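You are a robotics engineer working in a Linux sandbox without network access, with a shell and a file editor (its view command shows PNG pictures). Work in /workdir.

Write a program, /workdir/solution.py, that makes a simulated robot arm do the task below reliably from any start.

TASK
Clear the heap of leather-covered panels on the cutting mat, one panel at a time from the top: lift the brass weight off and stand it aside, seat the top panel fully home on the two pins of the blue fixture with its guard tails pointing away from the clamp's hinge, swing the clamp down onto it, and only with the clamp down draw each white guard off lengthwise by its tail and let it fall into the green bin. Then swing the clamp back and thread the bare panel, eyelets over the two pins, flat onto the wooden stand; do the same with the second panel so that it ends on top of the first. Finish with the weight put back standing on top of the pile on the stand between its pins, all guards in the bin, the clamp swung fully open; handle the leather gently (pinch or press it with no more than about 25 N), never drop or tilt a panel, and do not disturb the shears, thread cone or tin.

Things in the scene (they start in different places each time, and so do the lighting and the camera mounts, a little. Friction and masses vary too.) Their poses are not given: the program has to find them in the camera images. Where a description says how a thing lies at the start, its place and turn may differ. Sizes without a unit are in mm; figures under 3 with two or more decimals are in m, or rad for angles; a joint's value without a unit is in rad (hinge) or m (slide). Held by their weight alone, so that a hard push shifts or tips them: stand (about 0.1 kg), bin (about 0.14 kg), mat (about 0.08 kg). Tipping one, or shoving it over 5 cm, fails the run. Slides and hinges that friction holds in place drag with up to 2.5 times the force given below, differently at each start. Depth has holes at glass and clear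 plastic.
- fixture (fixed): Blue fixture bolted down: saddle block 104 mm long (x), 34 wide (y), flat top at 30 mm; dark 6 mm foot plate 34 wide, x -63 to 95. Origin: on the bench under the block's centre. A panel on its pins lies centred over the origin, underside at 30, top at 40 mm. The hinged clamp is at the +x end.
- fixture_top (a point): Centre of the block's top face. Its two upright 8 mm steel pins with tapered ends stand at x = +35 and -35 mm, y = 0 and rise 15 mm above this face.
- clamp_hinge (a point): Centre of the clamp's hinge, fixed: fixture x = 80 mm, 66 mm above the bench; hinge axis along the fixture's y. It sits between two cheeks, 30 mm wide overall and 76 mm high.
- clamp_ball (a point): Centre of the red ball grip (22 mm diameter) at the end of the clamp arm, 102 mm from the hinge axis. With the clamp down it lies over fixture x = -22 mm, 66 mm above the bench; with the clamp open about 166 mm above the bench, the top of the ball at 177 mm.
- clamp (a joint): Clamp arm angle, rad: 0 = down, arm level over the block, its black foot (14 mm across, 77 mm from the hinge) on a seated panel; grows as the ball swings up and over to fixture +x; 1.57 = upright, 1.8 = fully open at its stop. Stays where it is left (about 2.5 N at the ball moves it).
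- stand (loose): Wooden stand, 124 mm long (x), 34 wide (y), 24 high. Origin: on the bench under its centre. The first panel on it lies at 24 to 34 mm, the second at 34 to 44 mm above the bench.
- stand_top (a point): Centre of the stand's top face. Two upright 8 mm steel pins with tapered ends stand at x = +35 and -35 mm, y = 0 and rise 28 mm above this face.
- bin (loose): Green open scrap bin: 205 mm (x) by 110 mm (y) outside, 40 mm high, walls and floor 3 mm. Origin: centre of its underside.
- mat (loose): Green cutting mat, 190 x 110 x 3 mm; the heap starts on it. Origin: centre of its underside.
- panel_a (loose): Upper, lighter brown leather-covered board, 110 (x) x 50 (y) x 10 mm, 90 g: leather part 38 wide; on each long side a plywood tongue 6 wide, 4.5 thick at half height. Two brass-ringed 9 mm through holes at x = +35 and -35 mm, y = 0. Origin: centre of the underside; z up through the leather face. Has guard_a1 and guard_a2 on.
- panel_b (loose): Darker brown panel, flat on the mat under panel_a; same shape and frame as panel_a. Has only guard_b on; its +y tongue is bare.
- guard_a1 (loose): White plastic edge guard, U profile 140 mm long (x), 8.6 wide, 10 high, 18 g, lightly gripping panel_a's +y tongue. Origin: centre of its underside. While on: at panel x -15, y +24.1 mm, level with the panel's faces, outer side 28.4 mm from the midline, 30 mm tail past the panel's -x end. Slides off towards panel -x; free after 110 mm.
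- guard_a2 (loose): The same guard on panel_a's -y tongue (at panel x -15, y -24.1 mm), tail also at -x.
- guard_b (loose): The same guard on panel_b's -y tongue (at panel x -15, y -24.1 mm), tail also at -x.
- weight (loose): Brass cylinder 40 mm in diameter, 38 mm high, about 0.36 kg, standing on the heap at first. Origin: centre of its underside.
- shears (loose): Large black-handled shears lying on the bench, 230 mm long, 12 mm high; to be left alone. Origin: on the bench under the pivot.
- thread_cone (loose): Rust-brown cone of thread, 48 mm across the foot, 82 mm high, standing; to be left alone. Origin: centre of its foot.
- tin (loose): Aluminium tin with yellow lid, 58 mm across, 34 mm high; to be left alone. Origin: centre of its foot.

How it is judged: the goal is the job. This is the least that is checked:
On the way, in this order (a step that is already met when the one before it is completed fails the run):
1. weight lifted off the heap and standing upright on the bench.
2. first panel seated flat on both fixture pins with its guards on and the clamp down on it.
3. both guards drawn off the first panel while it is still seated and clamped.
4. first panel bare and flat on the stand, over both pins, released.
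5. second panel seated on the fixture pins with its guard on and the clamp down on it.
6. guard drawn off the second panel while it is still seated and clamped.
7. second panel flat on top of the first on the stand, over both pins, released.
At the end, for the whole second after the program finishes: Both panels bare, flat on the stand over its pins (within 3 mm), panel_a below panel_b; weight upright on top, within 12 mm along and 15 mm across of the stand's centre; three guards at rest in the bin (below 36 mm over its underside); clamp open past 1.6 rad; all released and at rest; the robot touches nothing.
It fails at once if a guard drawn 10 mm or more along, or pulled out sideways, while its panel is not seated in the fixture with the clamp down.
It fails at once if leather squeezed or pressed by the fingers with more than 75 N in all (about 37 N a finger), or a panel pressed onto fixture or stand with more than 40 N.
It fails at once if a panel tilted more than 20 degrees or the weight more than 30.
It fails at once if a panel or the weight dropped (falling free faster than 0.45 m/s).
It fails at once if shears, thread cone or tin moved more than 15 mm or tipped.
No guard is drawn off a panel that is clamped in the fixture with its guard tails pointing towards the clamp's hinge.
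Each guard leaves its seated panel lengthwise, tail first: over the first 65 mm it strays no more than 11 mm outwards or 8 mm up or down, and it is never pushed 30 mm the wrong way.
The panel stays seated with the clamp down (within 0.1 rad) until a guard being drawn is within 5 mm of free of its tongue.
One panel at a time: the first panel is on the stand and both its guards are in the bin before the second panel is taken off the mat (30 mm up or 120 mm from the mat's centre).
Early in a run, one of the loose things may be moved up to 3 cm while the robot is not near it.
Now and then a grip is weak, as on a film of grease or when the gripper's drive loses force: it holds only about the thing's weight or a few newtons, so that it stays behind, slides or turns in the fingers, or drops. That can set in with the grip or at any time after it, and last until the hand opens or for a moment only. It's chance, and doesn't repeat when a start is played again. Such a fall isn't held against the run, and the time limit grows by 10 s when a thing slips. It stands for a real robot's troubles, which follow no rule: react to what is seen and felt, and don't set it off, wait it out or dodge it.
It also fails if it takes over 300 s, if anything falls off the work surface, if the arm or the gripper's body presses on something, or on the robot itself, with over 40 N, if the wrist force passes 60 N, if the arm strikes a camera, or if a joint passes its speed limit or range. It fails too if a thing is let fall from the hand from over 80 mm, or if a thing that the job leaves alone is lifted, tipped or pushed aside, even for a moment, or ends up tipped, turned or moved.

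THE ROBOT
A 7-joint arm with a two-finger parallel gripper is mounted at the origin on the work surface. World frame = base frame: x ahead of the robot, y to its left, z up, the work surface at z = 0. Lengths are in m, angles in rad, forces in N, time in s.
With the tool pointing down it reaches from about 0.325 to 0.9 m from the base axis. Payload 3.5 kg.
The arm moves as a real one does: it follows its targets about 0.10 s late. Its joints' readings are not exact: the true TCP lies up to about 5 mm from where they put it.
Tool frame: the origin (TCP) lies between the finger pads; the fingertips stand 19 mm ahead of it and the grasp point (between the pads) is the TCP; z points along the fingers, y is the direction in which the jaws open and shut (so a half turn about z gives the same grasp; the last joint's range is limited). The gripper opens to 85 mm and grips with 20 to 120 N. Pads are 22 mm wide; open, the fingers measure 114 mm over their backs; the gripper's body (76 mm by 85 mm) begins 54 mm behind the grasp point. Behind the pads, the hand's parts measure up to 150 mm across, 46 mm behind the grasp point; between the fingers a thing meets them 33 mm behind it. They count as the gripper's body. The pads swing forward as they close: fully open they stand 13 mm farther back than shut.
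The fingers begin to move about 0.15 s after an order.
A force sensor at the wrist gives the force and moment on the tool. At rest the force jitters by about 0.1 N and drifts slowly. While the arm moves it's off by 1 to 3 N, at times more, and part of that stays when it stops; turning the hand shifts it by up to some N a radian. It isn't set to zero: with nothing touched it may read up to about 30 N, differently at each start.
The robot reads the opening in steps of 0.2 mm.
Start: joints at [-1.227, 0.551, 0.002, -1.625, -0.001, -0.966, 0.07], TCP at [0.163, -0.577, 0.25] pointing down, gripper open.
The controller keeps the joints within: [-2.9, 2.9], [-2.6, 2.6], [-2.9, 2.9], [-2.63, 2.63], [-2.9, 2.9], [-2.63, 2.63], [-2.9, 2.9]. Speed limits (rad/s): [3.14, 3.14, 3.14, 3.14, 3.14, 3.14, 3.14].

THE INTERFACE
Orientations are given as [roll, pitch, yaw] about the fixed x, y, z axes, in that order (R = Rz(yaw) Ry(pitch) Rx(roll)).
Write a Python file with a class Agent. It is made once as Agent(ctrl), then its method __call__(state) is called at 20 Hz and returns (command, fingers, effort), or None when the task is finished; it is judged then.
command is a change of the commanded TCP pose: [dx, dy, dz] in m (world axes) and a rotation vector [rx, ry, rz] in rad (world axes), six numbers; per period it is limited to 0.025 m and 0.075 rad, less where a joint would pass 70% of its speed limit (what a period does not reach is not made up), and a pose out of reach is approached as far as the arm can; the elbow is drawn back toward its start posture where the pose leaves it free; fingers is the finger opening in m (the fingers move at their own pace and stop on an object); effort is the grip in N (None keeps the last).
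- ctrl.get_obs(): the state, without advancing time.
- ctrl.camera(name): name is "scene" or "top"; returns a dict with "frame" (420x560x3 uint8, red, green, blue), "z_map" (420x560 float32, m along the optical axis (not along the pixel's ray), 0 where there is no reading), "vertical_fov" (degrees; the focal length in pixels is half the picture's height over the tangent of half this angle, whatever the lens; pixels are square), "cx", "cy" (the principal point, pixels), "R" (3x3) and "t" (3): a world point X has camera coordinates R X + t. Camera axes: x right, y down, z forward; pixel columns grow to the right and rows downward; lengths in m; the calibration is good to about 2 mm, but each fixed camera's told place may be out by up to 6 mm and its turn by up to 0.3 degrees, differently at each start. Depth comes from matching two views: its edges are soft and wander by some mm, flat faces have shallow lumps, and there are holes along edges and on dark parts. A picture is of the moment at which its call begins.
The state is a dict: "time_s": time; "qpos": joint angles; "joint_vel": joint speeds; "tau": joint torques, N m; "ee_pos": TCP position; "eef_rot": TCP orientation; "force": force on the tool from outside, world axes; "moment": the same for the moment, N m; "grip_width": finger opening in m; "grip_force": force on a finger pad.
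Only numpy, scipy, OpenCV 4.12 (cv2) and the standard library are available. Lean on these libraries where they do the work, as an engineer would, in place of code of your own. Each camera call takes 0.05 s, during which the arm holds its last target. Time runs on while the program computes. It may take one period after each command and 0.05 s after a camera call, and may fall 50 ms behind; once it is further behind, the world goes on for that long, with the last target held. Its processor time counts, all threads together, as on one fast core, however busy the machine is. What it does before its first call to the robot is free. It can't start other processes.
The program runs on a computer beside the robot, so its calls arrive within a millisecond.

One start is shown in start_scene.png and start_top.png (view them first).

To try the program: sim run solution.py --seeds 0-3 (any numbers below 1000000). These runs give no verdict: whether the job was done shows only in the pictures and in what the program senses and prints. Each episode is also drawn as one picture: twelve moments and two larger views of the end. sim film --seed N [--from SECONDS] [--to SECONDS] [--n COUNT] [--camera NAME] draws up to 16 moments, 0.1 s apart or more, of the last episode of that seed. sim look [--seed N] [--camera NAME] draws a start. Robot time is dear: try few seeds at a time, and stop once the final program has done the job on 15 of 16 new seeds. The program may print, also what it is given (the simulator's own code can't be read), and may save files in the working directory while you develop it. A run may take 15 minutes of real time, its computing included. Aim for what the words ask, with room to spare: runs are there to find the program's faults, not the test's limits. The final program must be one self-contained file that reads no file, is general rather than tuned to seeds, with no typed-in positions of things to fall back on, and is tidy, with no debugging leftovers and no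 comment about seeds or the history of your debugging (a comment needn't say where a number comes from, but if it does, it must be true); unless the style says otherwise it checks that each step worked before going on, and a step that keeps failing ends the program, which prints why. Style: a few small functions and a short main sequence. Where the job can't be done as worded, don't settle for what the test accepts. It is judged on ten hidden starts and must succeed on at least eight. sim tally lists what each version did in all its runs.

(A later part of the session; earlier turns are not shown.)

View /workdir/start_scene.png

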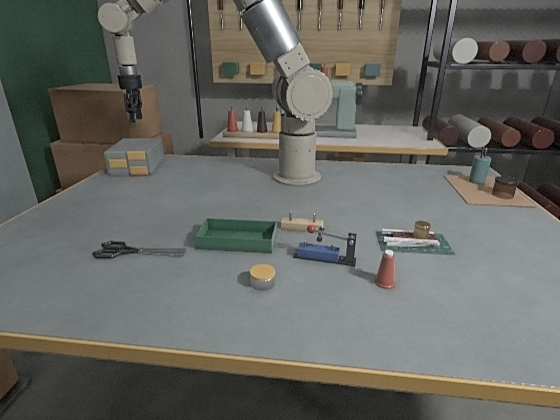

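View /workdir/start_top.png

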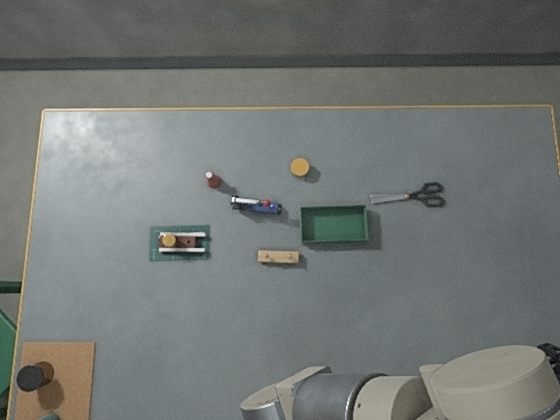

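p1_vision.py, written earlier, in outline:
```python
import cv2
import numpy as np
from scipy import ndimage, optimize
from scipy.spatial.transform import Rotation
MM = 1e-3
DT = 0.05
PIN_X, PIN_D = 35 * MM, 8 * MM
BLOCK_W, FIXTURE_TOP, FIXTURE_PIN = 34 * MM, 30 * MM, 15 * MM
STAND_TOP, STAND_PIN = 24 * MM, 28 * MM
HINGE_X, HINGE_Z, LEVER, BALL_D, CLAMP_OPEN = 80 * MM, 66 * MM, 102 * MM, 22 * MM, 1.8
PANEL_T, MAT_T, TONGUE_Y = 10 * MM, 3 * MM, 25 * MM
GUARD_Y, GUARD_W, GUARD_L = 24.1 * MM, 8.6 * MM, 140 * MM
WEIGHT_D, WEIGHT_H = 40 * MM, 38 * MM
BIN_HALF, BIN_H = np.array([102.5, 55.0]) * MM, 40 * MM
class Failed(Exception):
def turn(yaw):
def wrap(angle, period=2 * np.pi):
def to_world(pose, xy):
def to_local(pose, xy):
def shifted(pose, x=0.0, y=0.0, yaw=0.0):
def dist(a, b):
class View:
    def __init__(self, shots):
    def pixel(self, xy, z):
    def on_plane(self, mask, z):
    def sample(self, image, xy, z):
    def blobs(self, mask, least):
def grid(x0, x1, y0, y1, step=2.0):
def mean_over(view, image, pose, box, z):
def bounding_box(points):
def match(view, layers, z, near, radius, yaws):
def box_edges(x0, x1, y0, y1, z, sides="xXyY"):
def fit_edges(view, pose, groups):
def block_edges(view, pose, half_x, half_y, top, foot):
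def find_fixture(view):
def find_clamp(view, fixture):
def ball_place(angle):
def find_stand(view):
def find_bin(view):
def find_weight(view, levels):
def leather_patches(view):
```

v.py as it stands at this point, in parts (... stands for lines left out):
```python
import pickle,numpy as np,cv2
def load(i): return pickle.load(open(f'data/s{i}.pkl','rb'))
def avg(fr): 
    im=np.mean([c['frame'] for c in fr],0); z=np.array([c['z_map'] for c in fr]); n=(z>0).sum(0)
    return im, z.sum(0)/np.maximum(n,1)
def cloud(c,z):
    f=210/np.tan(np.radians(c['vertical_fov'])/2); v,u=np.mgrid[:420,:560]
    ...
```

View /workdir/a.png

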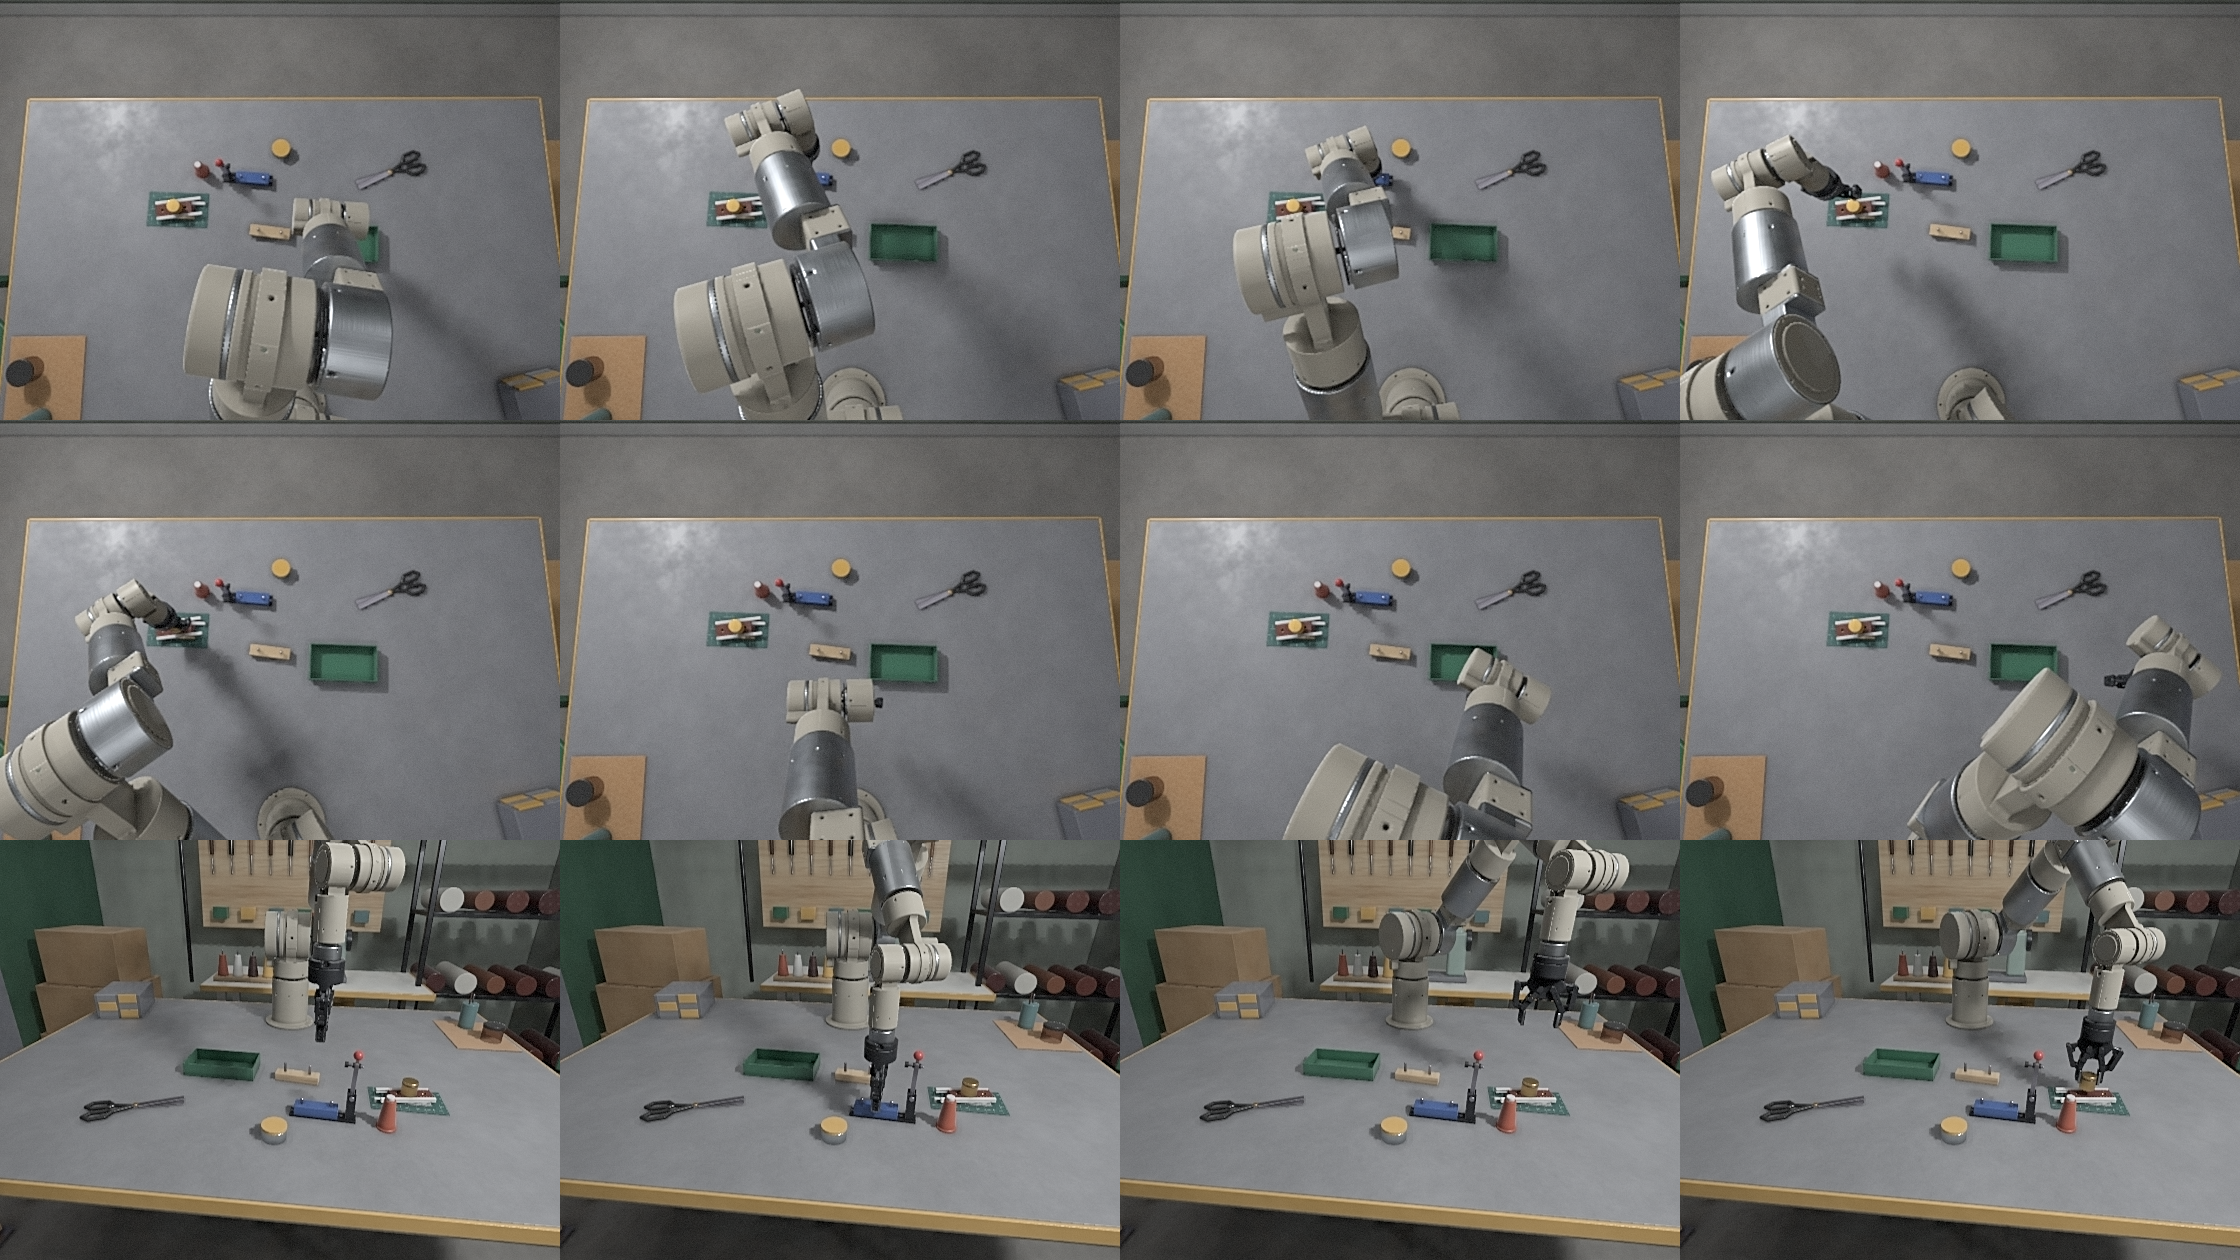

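```bash
cd /workdir; cat >> p1_vision.py <<'E'


def find_bystanders(view, known):
    """The thread cone and the tin as (centre, radius, height): round, warm-coloured and not known."""
    found = []
    for mask, height in view.blobs((view.red > 0.13) & (view.height < 0.1), 90):
        tall = view.height[mask].max() > 50 * MM
        pose, length, width = bounding_box(view.on_plane(mask, 20 * MM if tall else 34 * MM))
        if height > 20 * MM and width > 36 * MM and length < 90 * MM and dist(known, pose).min() > 45 * MM:
            found.append((pose[:2], 30 * MM, 82 * MM if tall else 34 * MM))
    return found


def clutter_mask(view):
    """Pixels that are not bare bench."""
    smooth = cv2.blur(np.dstack([view.height, view.red, view.yellow, view.light]), (3, 3))
    height, red, yellow, light = np.moveaxis(smooth, -1, 0)
    return (height > 6.5 * MM) | (abs(red) > 0.07) | (abs(yellow) > 0.07) | (light < 0.4) | ~view.reach


def guard_on_tongue(view, fixture, side):
    """How far the guard on one side of the seated panel is drawn out; None if there is none."""
    top = FIXTURE_TOP + PANEL_T
    line = grid(-200, 60, side * 24.1 - 3, side * 24.1 + 3, 1.0)
    white = view.sample(np.clip(view.white, 0, 0.4), to_world(fixture, line), top).max(0)
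    cover = np.convolve(white, np.ones(140) / 140, "valid")
    drawn = (115 - cover.argmax()) * MM
    return max(drawn, 0.0) if cover.max() > 0.3 and drawn < 105 * MM else None


def guards_in_bin(view, bin_pose):
    """The number of guards in the bin, from the area of white in it."""
    inside = to_world(bin_pose, grid(-98, 98, -50, 50))
    white = (view.sample(view.red, inside, 13 * MM) > -0.12) & (view.sample(view.white, inside, 13 * MM) > 0.25)
    return white.sum() * (2 * MM) ** 2 / (GUARD_L * 10 * MM)


def stray_guards(view, before):
    """Pose and top height of each white bar that was not there in an earlier view."""
    fresh = (view.white > 0.3) & (cv2.dilate(before.white, np.ones((3, 3))) < view.white - 0.2)
    found = []
    for mask, height in view.blobs(fresh & (view.height < 0.06), 50):
        top = max(height + 3 * MM, 10 * MM) if height > 14 * MM else 10 * MM
        pose, length, width = bounding_box(view.on_plane(mask, top))
        if 80 * MM < length < 160 * MM and width < 22 * MM:
            found.append((pose, top))
    return found


class Calibration:
    """Maps the camera's bench coordinates to the arm's, from places both have measured."""

    def __init__(self):
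        self.pairs, self.heights = {}, {}
        self.shift, self.gain = 0j, 1 + 0j

    def add(self, name, seen, felt):
        if dist(seen, felt) > 22 * MM:
            raise Failed(f"camera and touch disagree about the {name}")
        self.pairs[name] = complex(*seen[:2]), complex(*felt[:2])
        seen, felt = np.array(list(self.pairs.values())).T
        spread, error = seen - seen.mean(), felt - seen
        self.gain = 1 + np.vdot(spread, error) / (np.vdot(spread, spread) + 0.1 ** 2)
        self.shift = felt.mean() - self.gain * seen.mean()

    def to_arm(self, pose):
        p = self.gain * complex(*pose[:2]) + self.shift
        return np.r_[p.real, p.imag, np.asarray(pose)[2:] + np.angle(self.gain)]

    def to_camera(self, pose):
        p = (complex(*pose[:2]) - self.shift) / self.gain
        return np.r_[p.real, p.imag, np.asarray(pose)[2:] - np.angle(self.gain)]

    def add_height(self, name, xy, error):
        self.heights[name] = np.array(xy[:2]), error

    def bench(self, xy):
        """The height the arm reads for the bench near a place."""
        if not self.heights:
            return 0.0
        weights = [1 / (dist(p, xy) + 0.02) ** 2 for p, _ in self.heights.values()]
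        return np.average([e for _, e in self.heights.values()], weights=weights)
E
cat > p2_arm.py <<'E'


# ---------------------------------------------------------------- the arm

def tip_length(opening):
    """How far the fingertips stand ahead of the TCP at an opening."""
    return np.interp(opening / MM, [0, 30, 40, 57, 70, 85], [19, 18.6, 17.6, 14.6, 11.2, 6]) * MM


def soften(value, dead):
    return np.sign(value) * np.maximum(abs(value) - dead, 0)


class Arm:
    """Motions and touches with the tool pointing down; the jaws close across the hand's yaw."""

    def __init__(self, ctrl):
        self.state = ctrl.get_obs()
        self.fingers, self.effort = 0.085, 20.0
        self.held = None
        self.zero = self.force
        self.rebase()

    tcp = property(lambda self: np.array(self.state["ee_pos"]))
    force = property(lambda self: np.array(self.state["force"]))
    width = property(lambda self: self.state["grip_width"])
    jaw = property(lambda self: np.array([-np.sin(self.yaw), np.cos(self.yaw), 0.0]))
    pose = property(lambda self: np.r_[self.target[:2], self.yaw])

    def rebase(self):
        """Take the pose the arm rests in for its commanded pose."""
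        self.target = self.tcp
        self.rotation = Rotation.from_euler("xyz", self.state["eef_rot"])
        heading = self.state["qpos"][0] - self.state["qpos"][6]
        self.yaw = heading + wrap(self.state["eef_rot"][2] - heading)

    def step(self, target=None, yaw=None, guard=True):
        target = self.target if target is None else np.array(target, float)
        self.yaw = self.yaw if yaw is None else yaw
        rotation = Rotation.from_euler("xyz", [np.pi, 0, self.yaw])
        command = np.r_[target - self.target, (rotation * self.rotation.inv()).as_rotvec()]
        self.target, self.rotation = target, rotation
        yield command, self.fingers, self.effort
        if self.held and self.width < self.held - 2.5 * MM:
            self.held = None
            raise Failed("it slipped out of the fingers")
        if guard and np.linalg.norm(self.force - self.zero) > 32:
            raise Failed("the hand ran into something")

    def wait(self, seconds, guard=True):
        for _ in range(round(seconds / DT)):
            yield from self.step(guard=guard)

    def settle(self):
        """Let the arm come to rest, touching nothing, and zero the force."""
        forces = []
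        for tick in range(16):
            yield from self.step()
            forces.append(self.force)
            if tick >= 4 and np.linalg.norm(self.tcp - self.target) < 0.5 * MM:
                break
        self.zero = np.mean(forces[-3:], axis=0)

    def follow(self, path, speed, guard=True):
        """Run along rows of [x, y, z, yaw], starting and stopping smoothly."""
        legs = np.diff(path, axis=0)
        times = np.maximum(np.linalg.norm(legs[:, :3], axis=1) / speed, abs(legs[:, 3]) / 1.15)
        times = np.r_[0, np.cumsum(times + 1e-9)]
        cruise = max(int(np.ceil(times[-1] / DT)), 1)
        ramp = np.hanning(int(np.clip(5 + 20 * speed * min(times[-1] / 0.4, 1), 6, 13)))[1:-1]
        progress = np.cumsum(np.convolve(np.ones(cruise), ramp))
        for t in progress / progress[-1] * times[-1]:
            row = [np.interp(t, times, column) for column in path.T]
            yield from self.step(row[:3], row[3], guard)

    def move(self, xy=None, z=None, yaw=None, speed=0.2, guard=True):
        start = np.r_[self.target, self.yaw]
        goal = np.r_[start[:2] if xy is None else xy[:2], start[2] if z is None else z,
                     start[3] if yaw is None else yaw]
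        if abs(goal - start).max() > 0.1 * MM:
            yield from self.follow(np.array([start, goal]), speed, guard)

    def nearest_yaw(self, yaw, xy, period=np.pi):
        """The equivalent yaw that needs the least turning and leaves the last joint room."""
        options = wrap(yaw) + period * np.arange(-3, 4)
        strain = np.maximum(abs(options - np.arctan2(xy[1], xy[0])) - 2.3, 0)
        return options[np.argmin(abs(options - self.yaw) + 100 * strain)]

    def open_to(self, opening):
        self.held = None
        self.fingers = min(opening, 0.085)
        for _ in range(24):
            if abs(self.width - self.fingers) < 1.5 * MM:
                break
            yield from self.step(guard=False)

    def pinch(self, size, effort):
        """Close slowly on a thing of known size, moving the hand over to its middle."""
        yield from self.settle()
        self.effort = effort
        jaw, moment, centred, widths = self.jaw, np.array(self.state["moment"]), False, []
        for _ in range(80):
            self.fingers = max(self.fingers - 1.3 * MM, size - 7 * MM, 0)
            give = soften((self.force - self.zero) @ jaw, 0.5) * 0.08 * MM
            yield from self.step(self.target + jaw * give)
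            widths.append(self.width)
            if not centred and self.state["grip_force"] > 0.05 and self.width > size + 3 * MM:
                centred, gap, self.fingers = True, (self.width - size) / 2, self.width
                yield from self.step()
                mx, my, _ = self.state["moment"] - moment
                yield from self.move(self.target + jaw * gap * np.sign(jaw @ [-my, mx, 0]), speed=0.05)
            elif len(widths) > 5 and np.ptp(widths[-4:]) < 0.3 * MM and self.fingers < size - 3 * MM:
                break
        if abs(self.width - size) > 3 * MM:
            raise Failed(f"the fingers closed to {self.width / MM:.0f} mm instead of {size / MM:.0f} mm")
        self.held = self.width

    def press(self, floor, limit=4.0, speed=0.012):
        """Go down, yielding sideways, until stopped by about `limit`; False if nothing stops it."""
        heights = []
        for _ in range(round((self.target[2] - floor) / speed / DT) + 50):
            force = self.force - self.zero
            target = self.target + np.r_[soften(force[:2], 1.0) * 0.08 * MM, 0]
            if force[2] > limit:
                target[2] = max(target[2], self.tcp[2] - 0.4 * MM) + 0.02 * MM * (force[2] - limit)
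            else:
                target[2] -= speed * DT * (1 - max(force[2], 0) / limit) ** 2
            yield from self.step(target)
            heights.append(self.tcp[2])
            if force[2] > 0.6 * limit and len(heights) > 6 and heights[-6] - heights[-1] < 0.15 * MM:
                return True
            if self.tcp[2] < floor:
                break
        return False

    def release(self, slack=12 * MM):
        """Take any strain off the thing and open the fingers."""
        self.held = None
        yield from self.move(self.tcp, self.tcp[2], guard=False)
        yield from self.open_to(self.width + slack)


# ---------------------------------------------------------------- getting about

CELL = 5 * MM
MAP_CORNER = np.array([0.0, -0.75])
MAP = MAP_CORNER + np.moveaxis(np.mgrid[:220, :300], 0, -1) * CELL


def lookup(raster, xy):
    i = np.clip(np.rint((xy - MAP_CORNER) / CELL).astype(int), 0, np.array(raster.shape) - 1)
    return raster[i[..., 0], i[..., 1]]


def paint(raster, pose, box, value, grow=0.0):
    """Raise the cells under a rectangle (mm, in the pose's frame) to a value."""
    x0, x1, y0, y1 = np.array(box) * MM + [-grow, grow, -grow, grow]
    corners = (to_world(pose, [(x0, y0), (x1, y0), (x1, y1), (x0, y1)]) - MAP_CORNER) / CELL
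    mask = np.zeros(raster.shape, np.uint8)
    cv2.fillConvexPoly(mask, np.rint(corners[:, ::-1] * 16).astype(np.int32), 1, shift=4)
    np.maximum(raster, mask * value, out=raster)


def probes(box, rise=0.0):
    """Points covering a rectangle (mm) as rows [x, y, height above the lowest part that moves]."""
    x0, x1, y0, y1 = box
    xs, ys = (np.linspace(a, b, int(np.ceil((b - a) / 32)) + 1) for a, b in ((x0, x1), (y0, y1)))
    return np.array([(x * MM, y * MM, rise) for x in xs for y in ys])


def plan_route(start, goal, body, heights, risk, lowest):
    """A curve of [x, y, z, yaw] that keeps `body` above `heights`, low and clear of risky ground."""
    length = dist(start, goal)
    bends = grid(-300, 300, -300, 300, 60).reshape(-1, 2) * np.clip(length / 0.3, 0.3, 1.5)
    s = np.linspace(0, 1, int(length / 0.012) + 12)
    xy = start[:2] + np.outer(s, goal[:2] - start[:2]) + bends[:, None] * (2 * s * (1 - s))[:, None]
    yaw = start[2] + s * (goal[2] - start[2])
    swept = xy[:, :, None] + np.array([body[:, :2] @ turn(a).T for a in yaw])
    need = np.maximum((lookup(heights, swept) - body[:, 2]).max(2), lowest)
    along = np.c_[np.zeros(len(xy)), np.cumsum(np.linalg.norm(np.diff(xy, axis=1), axis=2), axis=1)]
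    radius = np.linalg.norm(xy, axis=2)
    beyond = np.maximum(min(0.37, radius[0, 0], radius[0, -1]) - radius, radius - 0.85).clip(0).max(1)
    exposure = lookup(risk, swept[:, :, body[:, 2] == 0]).mean(axis=(1, 2))
    best = np.argmin(along[:, -1] * (1 + exposure) + 3 * need.max(1) + 100 * beyond)
    apart = abs(along[best][:, None] - along[best])
    z = (need[best] - 0.8 * np.maximum(apart - 20 * MM, 0)).max(1)
    return np.c_[xy[best], np.maximum(ndimage.gaussian_filter1d(z, 1.0), need[best]), yaw]
E
cat > p3_job.py <<'E'


# ---------------------------------------------------------------- the job

PARKS = np.array([[0.33, 0.45], [0.25, -0.5]])   # where the hand waits, out of the camera's way
BIN_BOX, STAND_BOX = (-102.5, 102.5, -55, 55), (-62, 62, -25, 25)
# Room that drawing a guard takes, in the fixture's frame (mm): in one stroke, or in two short ones.
LONG_LANE = [(-215, -60, -48, 48)]
SHORT_LANE = [(-204, -60, -33, 33), (-150, -60, -48, 48)]
TAIL_GRIP = -72 * MM
PIN_SEARCH = np.array([(0, 0), (2.5, 0), (-2.5, 0), (0, 2.5), (0, -2.5), (5, 0), (-5, 0)]) * MM


class Panel:
    """A panel, the sides it has guards on, and where it was last known to be."""

    def __init__(self, sides, top):
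        self.sides, self.top, self.pose = sides, top, None
        self.undisturbed = True

    def grasp(self):
        """The point to grip, over the centre of mass, and the width there."""
        right, left = (GUARD_Y + GUARD_W / 2 if s in self.sides else TONGUE_Y for s in (-1, 1))
        guards = 18 * len(self.sides)
        return np.array([-15 * MM * guards / (90 + guards), (left - right) / 2]), left + right


class Job:
    def __init__(self, ctrl, arm):
        self.ctrl, self.arm = ctrl, arm
        self.frame = Calibration()
        self.panels = [Panel((1, -1), MAT_T + 2 * PANEL_T), Panel((-1,), MAT_T + PANEL_T)]
        self.weight_level = self.panels[0].top
        self.pin = self.squared = self.load = None
        self.piled = self.binned = 0
        self.strokes = 1
        self.view = None

    def run(self):
        self.survey()
        self.bin_start = self.frame.to_camera(self.bin)
        yield from self.attempt("standing the weight aside", self.weight_aside)
        yield from self.attempt("opening the clamp", self.swing_clamp, CLAMP_OPEN)
        yield from self.attempt("feeling for the fixture", self.feel_fixture)
        yield from self.attempt("making room to draw the guards", self.clear_lane)
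        for panel in self.panels:
            yield from self.attempt("seating a panel", self.seat_panel, panel)
            yield from self.attempt("closing the clamp", self.swing_clamp, 0.0)
            for side in panel.sides:
                yield from self.attempt("binning a guard", self.bin_guard, panel, side)
            yield from self.attempt("opening the clamp", self.swing_clamp, CLAMP_OPEN)
            yield from self.attempt("piling a panel on the stand", self.pile_panel, panel)
        yield from self.attempt("putting the weight on the pile", self.weight_on_pile)

    def attempt(self, name, step, *args):
        """Run a step; after a failure put things down, look again and repeat it."""
        for tries in range(5):
            self.again = tries > 0
            try:
                if self.again:
                    yield from self.back_off()
                    yield from self.look()
                return (yield from step(*args))
            except Failed as error:
                reason = error
                print(f"{self.arm.state['time_s']:.0f} s, {name}: {reason}")
        yield from self.back_off()
        raise Failed(f"{name} keeps failing: {reason}")

    def back_off(self):
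        arm = self.arm
        if arm.held and self.load:
            yield from arm.move(z=arm.target[2] + 20 * MM, speed=0.05, guard=False)
            yield from self.set_down(self.spare_place(arm.target))
        self.load = None
        yield from arm.release()
        yield from arm.move(z=arm.target[2] + 30 * MM, speed=0.1, guard=False)

    # ------------------------------------------------------------ looking

    def look(self):
        arm = self.arm
        park = PARKS[np.argmin(dist(PARKS, arm.target))]
        bearing = np.arctan2(park[1], park[0])
        yield from self.travel(np.r_[park, np.clip(arm.yaw, bearing - 2.3, bearing + 2.3)], 0.17)
        yield from arm.wait(0.1)
        self.survey()
        if not self.frame.heights or np.linalg.norm(arm.tcp - arm.target) > 1.5 * MM:
            yield from arm.wait(0.5)
            arm.rebase()

    def survey(self):
        """Take pictures and bring what is known of the scene up to date."""
        view = self.view = View([self.ctrl.camera("top") for _ in range(3)])
        if self.pin is None:
            self.fixture_seen = find_fixture(view)
        self.bin_seen = find_bin(view)
        if not self.piled and self.squared is None:
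            self.stand_seen = find_stand(view)
        self.weight_seen, self.weight_level = find_weight(
            view, (0, MAT_T, self.panels[0].top, self.weight_level))
        clamp = find_clamp(view, self.fixture_seen)
        if clamp is None:
            raise Failed("the clamp's ball is not in sight")
        self.clamp = clamp
        self.bystanders = find_bystanders(view, np.array([self.weight_seen, self.stand_seen[:2]]))
        ground = MAP + self.frame.to_camera(self.fixture[:2]) - self.fixture[:2]
        self.clutter = view.sample(clutter_mask(view).astype(np.float32), ground, 5 * MM) > 0.5

    @property
    def fixture(self):
        pose = self.frame.to_arm(self.fixture_seen)
        return pose if self.pin is None else shifted(np.r_[self.pin, pose[2]], PIN_X)

    bin = property(lambda self: self.frame.to_arm(self.bin_seen))
    weight = property(lambda self: self.frame.to_arm(self.weight_seen))
    stand = property(lambda self: self.frame.to_arm(self.stand_seen) if self.squared is None else self.squared)

    def obstacles(self, grow, with_bin=True):
        """A map of the heights of the things on the bench."""
        heights = np.zeros(MAP.shape[:2])
        x, z = np.array(ball_place(self.clamp)) / MM
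        things = [(self.fixture, (-63, 95, -17, 17), FIXTURE_TOP + FIXTURE_PIN),
                  (self.fixture, (min(x - 11, 68), max(x + 11, 95), -15, 15), (z + 18) * MM),
                  (self.stand, STAND_BOX, STAND_TOP + STAND_PIN)]
        things += [(p.pose, (-85, 55, -29, 29), p.top) for p in self.panels if p.pose is not None]
        things += [(np.r_[self.frame.to_arm(c), 0], np.array([-r, r, -r, r]) / MM, h)
                   for c, r, h in self.bystanders]
        if with_bin:
            things.append((self.bin, BIN_BOX, BIN_H))
        if not (self.load and self.load["name"] == "weight"):
            things.append((np.r_[self.weight, 0], (-20, 20, -20, 20), self.weight_level + WEIGHT_H))
        for pose, box, height in things:
            paint(heights, pose, box, height, grow)
        return heights

    def spare_place(self, near):
        """A pose on bare bench, close by, with room for the load and the fingers."""
        taken = self.obstacles(0) + self.clutter
        paint(taken, self.fixture, (-230, 120, -50, 50), 1)
        paint(taken, self.stand, STAND_BOX, 1, 15 * MM)
        room = ndimage.distance_transform_edt(taken == 0) * CELL
        radius = np.linalg.norm(MAP, axis=2)
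        wanted = np.hypot(*self.load["body"][:, :2].T).max() + 35 * MM
        fits = (room > wanted) & (radius > 0.4) & (radius < 0.8) & (MAP[..., 0] > 0.36)
        if not fits.any():
            raise Failed("there is no room on the bench")
        cost = dist(MAP, near) + 0.4 * dist(MAP, self.stand) - 0.5 * np.minimum(room, wanted + 20 * MM)
        return np.r_[MAP[fits][cost[fits].argmin()], self.arm.yaw]

    # ------------------------------------------------------------ moving things

    def travel(self, goal, lowest=0.0):
        """Bring the hand over a pose, with the fingertips or the load clear of everything."""
        arm = self.arm
        half = max(arm.width, arm.fingers) / MM / 2 + 15
        body = [probes((-13, 13, -half, half)), probes((-20, 20, -75, 75), 55 * MM),
                probes((-45, 45, -45, 45), 60 * MM)]
        heights = np.maximum(self.obstacles(9 * MM), 12 * MM * self.clutter)
        if self.load:
            body.append(self.load["body"])
            below, margin, speed = self.load["below"], 9 * MM, 0.25
            risk = 3.0 * (heights > 25 * MM) + self.clutter
            for centre, _, _ in self.bystanders:
                paint(risk, np.r_[centre, 0], (-55, 55, -55, 55), 20)
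        else:
            below, margin, speed, risk = tip_length(0), 18 * MM, 0.42, 0 * heights
            lowest = max(lowest, 30 * MM)
        path = plan_route(arm.pose, goal, np.vstack(body), heights, risk, lowest)
        path[:, 2] += margin + below + self.frame.bench(goal)
        run = np.r_[0, np.cumsum(dist(path[1:], path[:-1]))]
        path[:, 2] = np.maximum(path[:, 2], arm.target[2] - 0.5 * run)
        yield from arm.move(z=path[0, 2], speed=0.1 if self.load else 0.25)
        yield from arm.follow(path, speed)

    def reach(self, pose, tips, size, slack):
        """Put the open fingers around a thing; closed on it, their tips will be at height `tips`."""
        arm = self.arm
        arm.fingers = min(size + slack, 0.085)
        goal = np.r_[pose[:2], arm.nearest_yaw(pose[2], pose)]
        if dist(goal, arm.target) > 15 * MM:
            yield from self.travel(goal)
        yield from arm.open_to(size + slack)
        yield from arm.move(goal, yaw=goal[2])
        z = self.frame.bench(pose) + tips + tip_length(size)
        yield from arm.move(z=min(z + 14 * MM, arm.target[2]) if z < arm.target[2] else z, speed=0.15)
        yield from arm.move(z=z, speed=0.04)

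    def take(self, name, pose, box, underside):
        """Note that the thing at `pose` is now in the hand."""
        hand = np.r_[self.arm.tcp[:2], self.arm.yaw]
        grip = np.r_[to_local(hand, pose[:2]), pose[2] - hand[2]]
        body = probes(box)
        body[:, :2] = to_world(grip, body[:, :2])
        below = self.arm.tcp[2] - self.frame.bench(pose) - underside
        self.load = dict(name=name, grip=grip, body=body, below=below)

    def hand_pose(self, pose, period):
        """The hand's pose that puts the load at `pose`, which repeats every `period` of yaw."""
        grip = self.load["grip"]
        yaw = self.arm.nearest_yaw(pose[2] - grip[2], pose, period)
        return np.r_[pose[:2] - turn(yaw) @ grip[:2], yaw]

    def load_pose(self):
        return shifted(np.r_[self.arm.tcp[:2], self.arm.yaw], *self.load["grip"])

    def set_down(self, hand, level=0.0):
        """Carry the load to a hand pose and put it on the surface there; returns where it is."""
        arm = self.arm
        yield from self.travel(hand)
        yield from arm.settle()
        z = self.frame.bench(hand) + level + self.load["below"]
        stopped = yield from arm.press(z + 4 * MM, speed=0.02)
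        if not stopped:
            yield from arm.press(z - 6 * MM)
        pose, self.load = self.load_pose(), None
        yield from arm.release()
        return pose

    def feel_top(self, xy, height, doubt):
        """Touch a surface with the closed fingers; returns the height the arm reads for it."""
        arm = self.arm
        arm.fingers = 0.0
        yield from self.travel(np.r_[xy[:2], arm.nearest_yaw(xy[2], xy)], height)
        yield from arm.open_to(0.0)
        z = self.frame.bench(xy) + height + tip_length(0)
        yield from arm.move(z=z + doubt, speed=0.1)
        yield from arm.settle()
        if not (yield from arm.press(z - doubt, limit=3.0)):
            raise Failed("the fingers did not find it")
        top = arm.tcp[2] - tip_length(0)
        yield from arm.move(z=arm.tcp[2] + 12 * MM)
        return top

    def feel_centre(self, pose, tips, size, slack, effort):
        """Pinch a round thing from two sides; ends holding it and returns its centre."""
        arm = self.arm
        yield from self.reach(pose, tips, size, slack)
        yield from arm.pinch(size, 20)
        first, jaw = arm.tcp, arm.jaw
        yield from arm.release(slack)
        yaw = arm.nearest_yaw(arm.yaw + np.pi / 2, first)
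        yield from arm.move(yaw=yaw)
        yield from arm.pinch(size, effort)
        return (arm.tcp + jaw * ((first - arm.tcp) @ jaw))[:2]

    # ------------------------------------------------------------ the weight

    def lift_weight(self, centre):
        arm = self.arm
        self.take("weight", np.r_[centre, arm.yaw], (-20, 20, -20, 20), self.weight_level)
        start = arm.tcp[2]
        yield from arm.move(z=start + 7 * MM, speed=0.04)
        yield from arm.wait(0.25)
        if (arm.force - arm.zero)[2] > -1.2:
            yield from arm.press(start - 2 * MM)
            self.load = None
            raise Failed("the weight stayed behind")

    def weight_aside(self):
        arm = self.arm
        if not self.again:
            arm.move
            yield from self.travel(np.r_[PARKS[np.argmin(dist(PARKS, self.weight))], 0.0], 0.17)
            yield from self.look()
        seen, top = self.weight_seen, self.weight_level + WEIGHT_H
        pose = np.r_[self.weight, self.fixture[2] + np.pi / 2]
        felt = yield from self.feel_top(pose, top, 9 * MM)
        self.frame.add_height("heap", pose, felt - top)
        centre = yield from self.feel_centre(pose, self.weight_level + 14 * MM, WEIGHT_D, 28 * MM, 35)
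        self.frame.add("weight", seen, centre)
        for panel in self.panels:
            panel.pose = np.r_[centre, self.fixture[2]] if panel.pose is None else panel.pose
        yield from self.lift_weight(centre)
        placed = yield from self.set_down(self.spare_place(centre))
        self.weight_seen, self.weight_level = self.frame.to_camera(placed[:2]), 0.0
        yield from self.look()
        if self.weight_level > 0 or dist(self.weight, placed) > 8 * MM:
            raise Failed("the weight is not where it was put")
        self.frame.add("weight", self.weight_seen, placed)

    def weight_on_pile(self):
        arm = self.arm
        level = STAND_TOP + 2 * PANEL_T
        if not self.weight_is_home(level):
            pose = np.r_[self.weight, self.stand[2]]
            yield from self.reach(pose, self.weight_level + 14 * MM, WEIGHT_D, 16 * MM)
            yield from arm.pinch(WEIGHT_D, 35)
            yield from self.lift_weight(arm.tcp[:2] + to_local(arm.pose, pose[:2])[0] * turn(arm.yaw)[:, 0])
            yield from self.set_down(self.hand_pose(self.stand, np.pi), level)
            self.weight_seen, self.weight_level = self.frame.to_camera(self.stand[:2]), level
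            yield from self.look()
        if not self.weight_is_home(level):
            raise Failed("the weight is not in the middle of the pile")

    def weight_is_home(self, level):
        return self.weight_level == level and dist(self.weight, self.stand) < 7 * MM

    # ------------------------------------------------------------ the fixture

    def swing_clamp(self, goal):
        """Take the ball and swing the clamp until it is felt to stop."""
        arm, fixture = self.arm, self.fixture
        x, z = ball_place(self.clamp)
        yield from self.reach(shifted(fixture, x), z - 14 * MM, BALL_D, 20 * MM)
        yield from arm.pinch(BALL_D, 30)
        axis, up = np.r_[turn(fixture[2])[:, 0], 0], np.array([0, 0, 1.0])
        hinge = arm.target - axis * (x - HINGE_X) - up * (z - HINGE_Z)
        angle, sense, rate = self.clamp, (1 if goal > 0 else -1), 0.0
        while sense * (angle - goal) < 0.13:
            radial = up * np.sin(angle) - axis * np.cos(angle)
            tangent = up * np.cos(angle) + axis * np.sin(angle)
            force = arm.force - arm.zero
            if -sense * force @ tangent > 10.5 and sense * (goal - angle) < 0.15:
                break
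            for direction in (radial, arm.jaw):
                hinge = hinge + direction * soften(force @ direction, 2.0) * 0.03 * MM
            rate = min(rate + 0.15, 1.0, max(3.5 * (sense * (goal - angle) - 0.05), 0.12 if sense < 0 else 0.25))
            angle += sense * rate * DT
            yield from arm.step(hinge + LEVER * (up * np.sin(angle) - axis * np.cos(angle)))
        else:
            raise Failed("the clamp was not felt to stop")
        self.clamp = goal
        yield from arm.release(16 * MM)

    def feel_fixture(self):
        """Find the pin away from the hinge by touch."""
        pin = shifted(self.fixture, -PIN_X)
        felt = yield from self.feel_centre(pin, FIXTURE_TOP + 4 * MM, PIN_D, 14 * MM, 20)
        yield from self.arm.release()
        yield from self.look()
        self.frame.add("fixture", to_world(self.fixture_seen, (-PIN_X, 0)), felt)
        self.pin = felt

    def lane_is_clear(self, lane, bin_poses, margin):
        points = to_world(self.fixture, np.vstack([grid(*box, 6).reshape(-1, 2) for box in lane]))
        return np.array([(abs(to_local(p, points)) > BIN_HALF + margin).any(1).all() for p in bin_poses])

    def clear_lane(self):
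        """If the bin stands where the guards are drawn, slide it just out of the way."""
        arm = self.arm
        if not self.lane_is_clear(LONG_LANE, [self.bin], 0)[0]:
            goal = self.bin_berth()
            if goal is not None:
                side = np.sign(to_local(self.bin, self.fixture[:2])[1])
                yield from self.reach(shifted(self.bin, 0, -side * 53.5 * MM), 20 * MM, 3 * MM, 20 * MM)
                yield from arm.pinch(3 * MM, 40)
                start, hand = self.bin, arm.pose
                wall = to_local(start, hand[:2])
                poses = [start + s * (goal - start) for s in np.linspace(0, 1, 12)]
                yield from arm.follow(np.array([np.r_[to_world(p, wall), arm.target[2], hand[2] + p[2] - start[2]]
                                                for p in poses]), 0.04)
                yield from arm.release()
                self.bin_seen = self.frame.to_camera(goal)
                yield from self.look()
        if not self.lane_is_clear(SHORT_LANE, [self.bin], 0)[0]:
            raise Failed("the bin is in the way of the guards")
        self.strokes = 1 if self.lane_is_clear(LONG_LANE, [self.bin], 0)[0] else 2

    def bin_berth(self):
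        """The least shift and turn of the bin that clears a lane without touching anything."""
        own = np.zeros(MAP.shape[:2])
        paint(own, self.bin, BIN_BOX, 1, 16 * MM)
        taken = (self.obstacles(5 * MM, with_bin=False) > 0) | (self.clutter & (own == 0))
        outline = np.array(box_edges(-106, 106, -58, 58, 0))[:, :2]
        origin = self.frame.to_arm(self.bin_start)
        moves = np.array([np.r_[d, a] for d in grid(-42, 42, -42, 42, 6).reshape(-1, 2)
                          for a in np.radians(np.arange(-90, 91, 6))
                          if max(np.hypot(*d), dist(self.bin[:2] + d, origin)) < 42.5 * MM])
        moves = moves[np.argsort(np.hypot(moves[:, 0], moves[:, 1]) + 0.08 * abs(moves[:, 2]))]
        for lane, turning in ((LONG_LANE, 0.45), (SHORT_LANE, np.pi)):
            options = moves[abs(moves[:, 2]) < turning]
            for move in options[self.lane_is_clear(lane, self.bin + options, 3 * MM)]:
                swept = np.array([to_world(self.bin + s * move, outline) for s in (0.25, 0.5, 0.75, 1)])
                if not lookup(taken, swept).any():
                    return self.bin + move
        return None

    # ------------------------------------------------------------ the panels

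    def locate(self, panel):
        """Find a panel in the last pictures; one that has been mishandled is also felt for height."""
        view, near = self.view, self.frame.to_camera(panel.pose)
        patches = leather_patches(view)
        if not panel.undisturbed and len(patches) > 1:
            other = self.panels[self.panels[0] is panel]
            patches.pop(int(np.argmin([dist(self.frame.to_arm(c), other.pose) for c, _ in patches])))
        if not patches:
            raise Failed("no panel is in sight")
        centre, height = min(patches, key=lambda patch: dist(patch[0], near))
        if not panel.undisturbed:
            panel.pose = self.frame.to_arm(fit_panel(view, centre, height, panel.sides))
            panel.top = height
            felt = yield from self.feel_top(panel.pose, height, 10 * MM)
            panel.top = felt - self.frame.bench(panel.pose)
        panel.pose = self.frame.to_arm(fit_panel(view, centre, panel.top, panel.sides))

    def pick_panel(self, panel):
        arm = self.arm
        point, size = panel.grasp()
        underside = panel.top - PANEL_T
        yield from self.reach(shifted(panel.pose, *point), underside + 1.8 * MM, size, 9 * MM)
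        panel.undisturbed = False
        yield from arm.pinch(size, 20)
        along = to_local(np.r_[arm.tcp[:2], panel.pose[2]], panel.pose[:2])[0]
        held = shifted(np.r_[arm.tcp[:2], panel.pose[2]], along, -point[1])
        self.take("panel", held, (-85 if panel.sides else -55, 55, -28, 28), underside)
        yield from arm.move(z=arm.target[2] + 6 * MM, speed=0.03)

    def thread(self, panel, pose, level, pins, period):
        """Lower the panel in the hand over two pins that rise to `pins`, until it lies at `level`."""
        arm = self.arm
        hand = self.hand_pose(pose, period)
        bench = self.frame.bench(pose) + self.load["below"]
        yield from self.travel(hand)
        for offset in PIN_SEARCH:
            yield from arm.move(z=bench + pins + 3 * MM, speed=0.04)
            yield from arm.move(to_world(hand, offset))
            yield from arm.settle()
            if not (yield from arm.press(bench + level - 4 * MM)):
                self.load = None
                raise Failed("the panel slid in the fingers")
            if arm.tcp[2] < bench + level + 3 * MM:
                break
        else:
            raise Failed("the eyelets did not find the pins")
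        panel.pose, panel.top = self.load_pose(), level + PANEL_T
        error = arm.tcp[2] - self.load["below"] - level
        self.load = None
        yield from arm.release(9 * MM)
        return error

    def lies_at(self, panel, pose, level, period):
        return (dist(panel.pose, pose) < 3.5 * MM and abs(wrap(panel.pose[2] - pose[2], period)) < 0.05
                and abs(panel.top - PANEL_T - level) < 3 * MM)

    def seat_panel(self, panel):
        yield from self.locate(panel)
        if not self.lies_at(panel, self.fixture, FIXTURE_TOP, 2 * np.pi):
            yield from self.pick_panel(panel)
            error = yield from self.thread(panel, self.fixture, FIXTURE_TOP, FIXTURE_TOP + FIXTURE_PIN, 2 * np.pi)
            self.frame.add_height("fixture", self.fixture, error)
        panel.pose, panel.top, panel.undisturbed = self.fixture, FIXTURE_TOP + PANEL_T, True
        self.before_drawing = self.view

    def square_stand(self):
        """Pinch the stand across, then a pin along, which leaves it exactly where the arm felt it."""
        arm, stand = self.arm, self.stand
        yield from self.reach(stand, 10 * MM, BLOCK_W, 12 * MM)
        yield from arm.pinch(BLOCK_W, 20)
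        stand = shifted(stand, 0, to_local(stand, arm.tcp[:2])[1])
        yield from arm.release()
        end = -np.sign(to_local(stand, self.bin[:2])[0]) * PIN_X
        yield from self.reach(shifted(stand, end, 0, np.pi / 2), STAND_TOP + 12 * MM, PIN_D, 14 * MM)
        yield from arm.pinch(PIN_D, 20)
        self.squared = shifted(stand, to_local(stand, arm.tcp[:2])[0] - end)
        yield from arm.release()

    def pile_panel(self, panel):
        level = STAND_TOP + self.piled * PANEL_T
        if self.squared is None:
            yield from self.square_stand()
        if not panel.undisturbed:
            yield from self.locate(panel)
        if not self.lies_at(panel, self.stand, level, np.pi):
            yield from self.pick_panel(panel)
            yield from self.thread(panel, self.stand, level, STAND_TOP + STAND_PIN, np.pi)
            self.squared = panel.pose
            yield from self.look()
            seen = fit_panel(self.view, self.frame.to_camera(panel.pose), panel.top, ())
            if dist(self.frame.to_arm(seen), self.stand) > 6 * MM:
                raise Failed("the panel is not on the stand")
        self.piled += 1

    # ------------------------------------------------------------ the guards

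    def draw_guard(self, side, drawn):
        """Draw a guard, already out by `drawn`, straight off its tongue."""
        arm, fixture = self.arm, self.fixture
        ends = (130 * MM,) if self.strokes == 1 else (56 * MM, 116 * MM)
        for end in (e for e in ends if e > drawn + 8 * MM):
            if arm.held:
                yield from arm.release(8 * MM)
                yield from arm.move(to_world(fixture, (TAIL_GRIP, side * GUARD_Y)), speed=0.1)
            else:
                grip = TAIL_GRIP - (drawn if self.strokes == 1 else 0)
                yield from self.reach(shifted(fixture, grip, side * GUARD_Y), FIXTURE_TOP + 1.5 * MM, GUARD_W, 11 * MM)
            yield from arm.pinch(GUARD_W, 40)
            yield from arm.move(arm.target[:2] - turn(fixture[2])[:, 0] * (end - drawn), speed=0.07)
            drawn = end
        yield from arm.wait(0.15)
        self.take("guard", shifted(fixture, -15 * MM - drawn, side * GUARD_Y), (-70, 70, -5, 5), FIXTURE_TOP)

    def pick_stray_guard(self):
        strays = [(self.frame.to_arm(p), top) for p, top in stray_guards(self.view, self.before_drawing)]
        strays = [(p, top) for p, top in strays if not self.accounted_for(p, top)]
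        if not strays:
            raise Failed("the guard is not in sight")
        pose, top = strays[0]
        yield from self.reach(pose, max(top - 12 * MM, 2 * MM), GUARD_W + 0.7 * MM, 16 * MM)
        yield from self.arm.pinch(GUARD_W + 0.7 * MM, 40)
        self.take("guard", pose, (-70, 70, -5, 5), top - 10 * MM)

    def accounted_for(self, pose, top):
        """Whether a guard seen at this pose is in the bin, or still on its panel."""
        ends = to_world(pose, [(-65 * MM, 0), (65 * MM, 0)])
        x, y = to_local(self.fixture, pose[:2])
        return (abs(to_local(self.bin, ends)) < BIN_HALF).all() or (abs(x + 15 * MM) < 15 * MM and abs(y) < 32 * MM)

    def bin_guard(self, panel, side):
        arm = self.arm
        drawn = guard_on_tongue(self.view, self.fixture_seen, side) if self.again else 0.0
        if drawn is not None:
            yield from self.draw_guard(side, drawn)
        elif guards_in_bin(self.view, self.bin_seen) < self.binned + 0.5:
            yield from self.pick_stray_guard()
        if self.load:
            place = shifted(self.bin, 0, (self.binned - 1) * 22 * MM)
            yield from self.travel(self.hand_pose(place, np.pi))
            yield from arm.move(z=self.frame.bench(place) + 15 * MM + self.load["below"], speed=0.08)
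            self.load = None
            yield from arm.release(8 * MM)
            yield from self.look()
            if guards_in_bin(self.view, self.bin_seen) < self.binned + 0.5:
                raise Failed("the guard is not in the bin")
        self.binned += 1
        panel.sides = tuple(s for s in panel.sides if s != side)


class Agent:
    def __init__(self, ctrl):
        self.arm = Arm(ctrl)
        self.steps = Job(ctrl, self.arm).run()

    def __call__(self, state):
        self.arm.state = state
        try:
            return next(self.steps, None)
        except Failed as error:
            print(f"Giving up: {error}")
            return None
E
sed -i '/^            arm.move$/d' p3_job.py
cat > dev_tail.py <<'E'


# ---- development recording
import pickle, time, traceback
LOG, VIEWS, TAG = [], [], []
def _wrap(cls, name, show=None):
    f = getattr(cls, name)
    def g(self, *a, **k):
        arm = getattr(self, 'arm', self); t0 = arm.state['time_s']; TAG.append(name if name != 'attempt' else a[0])
        try:
            r = yield from f(self, *a, **k)
        finally:
            TAG.pop()
        if show: show(self, t0, arm.state['time_s'], a, r)
        return r
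    setattr(cls, name, g)
def mm(x): return np.round(np.asarray(x)*1e3,1).tolist()
_wrap(Job, 'attempt', lambda s,t0,t1,a,r: print('%.0f-%.0f %s'%(t0,t1,a[0])))
for n in ('look','travel','reach','set_down','feel_top','draw_guard','square_stand','lift_weight','pick_panel'): _wrap(Job, n)
for n in ('pinch','release','settle'): _wrap(Arm, n)
NP=[0]
def _p(s,t0,t1,a,r): NP[0]+=1
_wrap(Arm,'press',_p)
_th=Job.thread
def th(s,panel,pose,level,pins,period):
    NP[0]=0; TAG.append('thread')
    try: r=yield from _th(s,panel,pose,level,pins,period)
    finally: TAG.pop()
    print('   thread off',mm(to_local(pose,panel.pose[:2])),'dz',mm(r-s.frame.bench(pose)),'tries',NP[0]); return r
Job.thread=th
_add=Calibration.add
def add(s,name,seen,felt):
    print('   cal',name,mm(felt[:2]-seen[:2]),'resid',mm(felt[:2]-s.to_arm(seen[:2]))); _add(s,name,seen,felt)
Calibration.add=add
_vi=View.__init__
def vi(s,shots): VIEWS.append((shots,'/'.join(TAG))); _vi(s,shots)
View.__init__=vi
_A=Agent
class Agent(_A):
    def __call__(s, st):
        try: r=_A.__call__(s, st)
        except Exception: traceback.print_exc(file=__import__('sys').stdout); r=None
        LOG.append(dict(st,cmd=s.arm.target.copy(),yaw=s.arm.yaw,f=s.arm.fingers,zero=s.arm.zero,held=s.arm.held,tag='/'.join(TAG)))
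        if r is None or (st['time_s']>296 and not hasattr(s,'d')):
            s.d=1; fn='data/r%d.pkl'%(time.time_ns()//1000%10**10); pickle.dump((LOG,VIEWS),open(fn,'wb')); print('LOG',fn)
        return r
E
cat > go.sh <<'E'
#!/bin/bash
cd /workdir; cat p1_vision.py p2_arm.py p3_job.py > solution.py; cat solution.py dev_tail.py $EXTRA > dev.py
sim run dev.py --seeds $1 > out.txt 2>&1
python3 - <<'P'
import re,os
s=None
for l in open('out.txt'):
    m=re.match(r'seed (\d+):',l)
    if m: s=m[1]
    m=re.search(r'LOG (\S+)',l)
    if m: os.replace(m[1],f'data/run{s}.pkl')
    else: print(l,end='')
P
E
chmod +x go.sh; python3 - <<'E'
import pickle,numpy as np,cv2
from p1_vision import *
ims=[]
for i in (0,1,3,5,14,37,41,45):
    v=View(pickle.load(open(f'data/s{i}.pkl','rb'))['top'][:3]); w,_=find_weight(v,[.023]); s=find_stand(v)
    print(i,[(c.round(2),h) for c,r,h in find_bystanders(v,np.array([w,s[:2]]))])
    ims.append(clutter_mask(v)[90:380,50:510]*255)
cv2.imwrite('a.png',np.vstack([np.hstack(ims[:4]),np.hstack(ims[4:])]).astype(np.uint8))
E
time ./go.sh 0
```

View /workdir/a.png

```text
0 [(array([0.74, 0.03]), 0.034), (array([0.69, 0.28]), 0.082)]
1 [(array([0.78, 0.06]), 0.082), (array([0.67, 0.23]), 0.082)]
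3 [(array([0.76, 0.05]), 0.034), (array([0.7 , 0.28]), 0.082)]
5 [(array([0.77, 0.02]), 0.034), (array([0.7 , 0.27]), 0.082)]
14 [(array([0.77, 0.05]), 0.034), (array([0.73, 0.25]), 0.082)]
37 [(array([0.78, 0.06]), 0.034), (array([0.67, 0.26]), 0.082)]
41 [(array([ 0.75, -0.01]), 0.034), (array([0.72, 0.25]), 0.082)]
45 [(array([ 0.76, -0.01]), 0.034), (array([0.67, 0.27]), 0.082)]
seed 0: ran (109.52 s, 1.67 s of it while the program computed)
  peaks (forces smoothed over 0.04 s; joint_speed as a share of its limit): {'wrist_N': 45.83, 'joint_speed': 0.36}
  printed:
       cal weight [-3.4, 1.7] resid [-3.4, 1.7]
       cal weight [-1.9, 1.1] resid [1.5, -0.6]
    0-23 standing the weight aside
    23-29 opening the clamp
       cal fixture [-2.0, -3.9] resid [-0.1, -5.0]
    29-40 feeling for the fixture
    40-40 making room to draw the guards
    66 s, seating a panel: the eyelets did not find the pins
    81 s, seating a panel: the hand ran into something
    90 s, seating a panel: the hand ran into something
    98 s, seating a panel: the hand ran into something
    107 s, seating a panel: the hand ran into something
    Giving up: seating a panel keeps failing: the hand ran into something
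seed 0 drawn, picture: /workdir/pics/film_20_0.png
1 run

real	2m29.741s
user	0m0.041s
sys	0m0.023s
```

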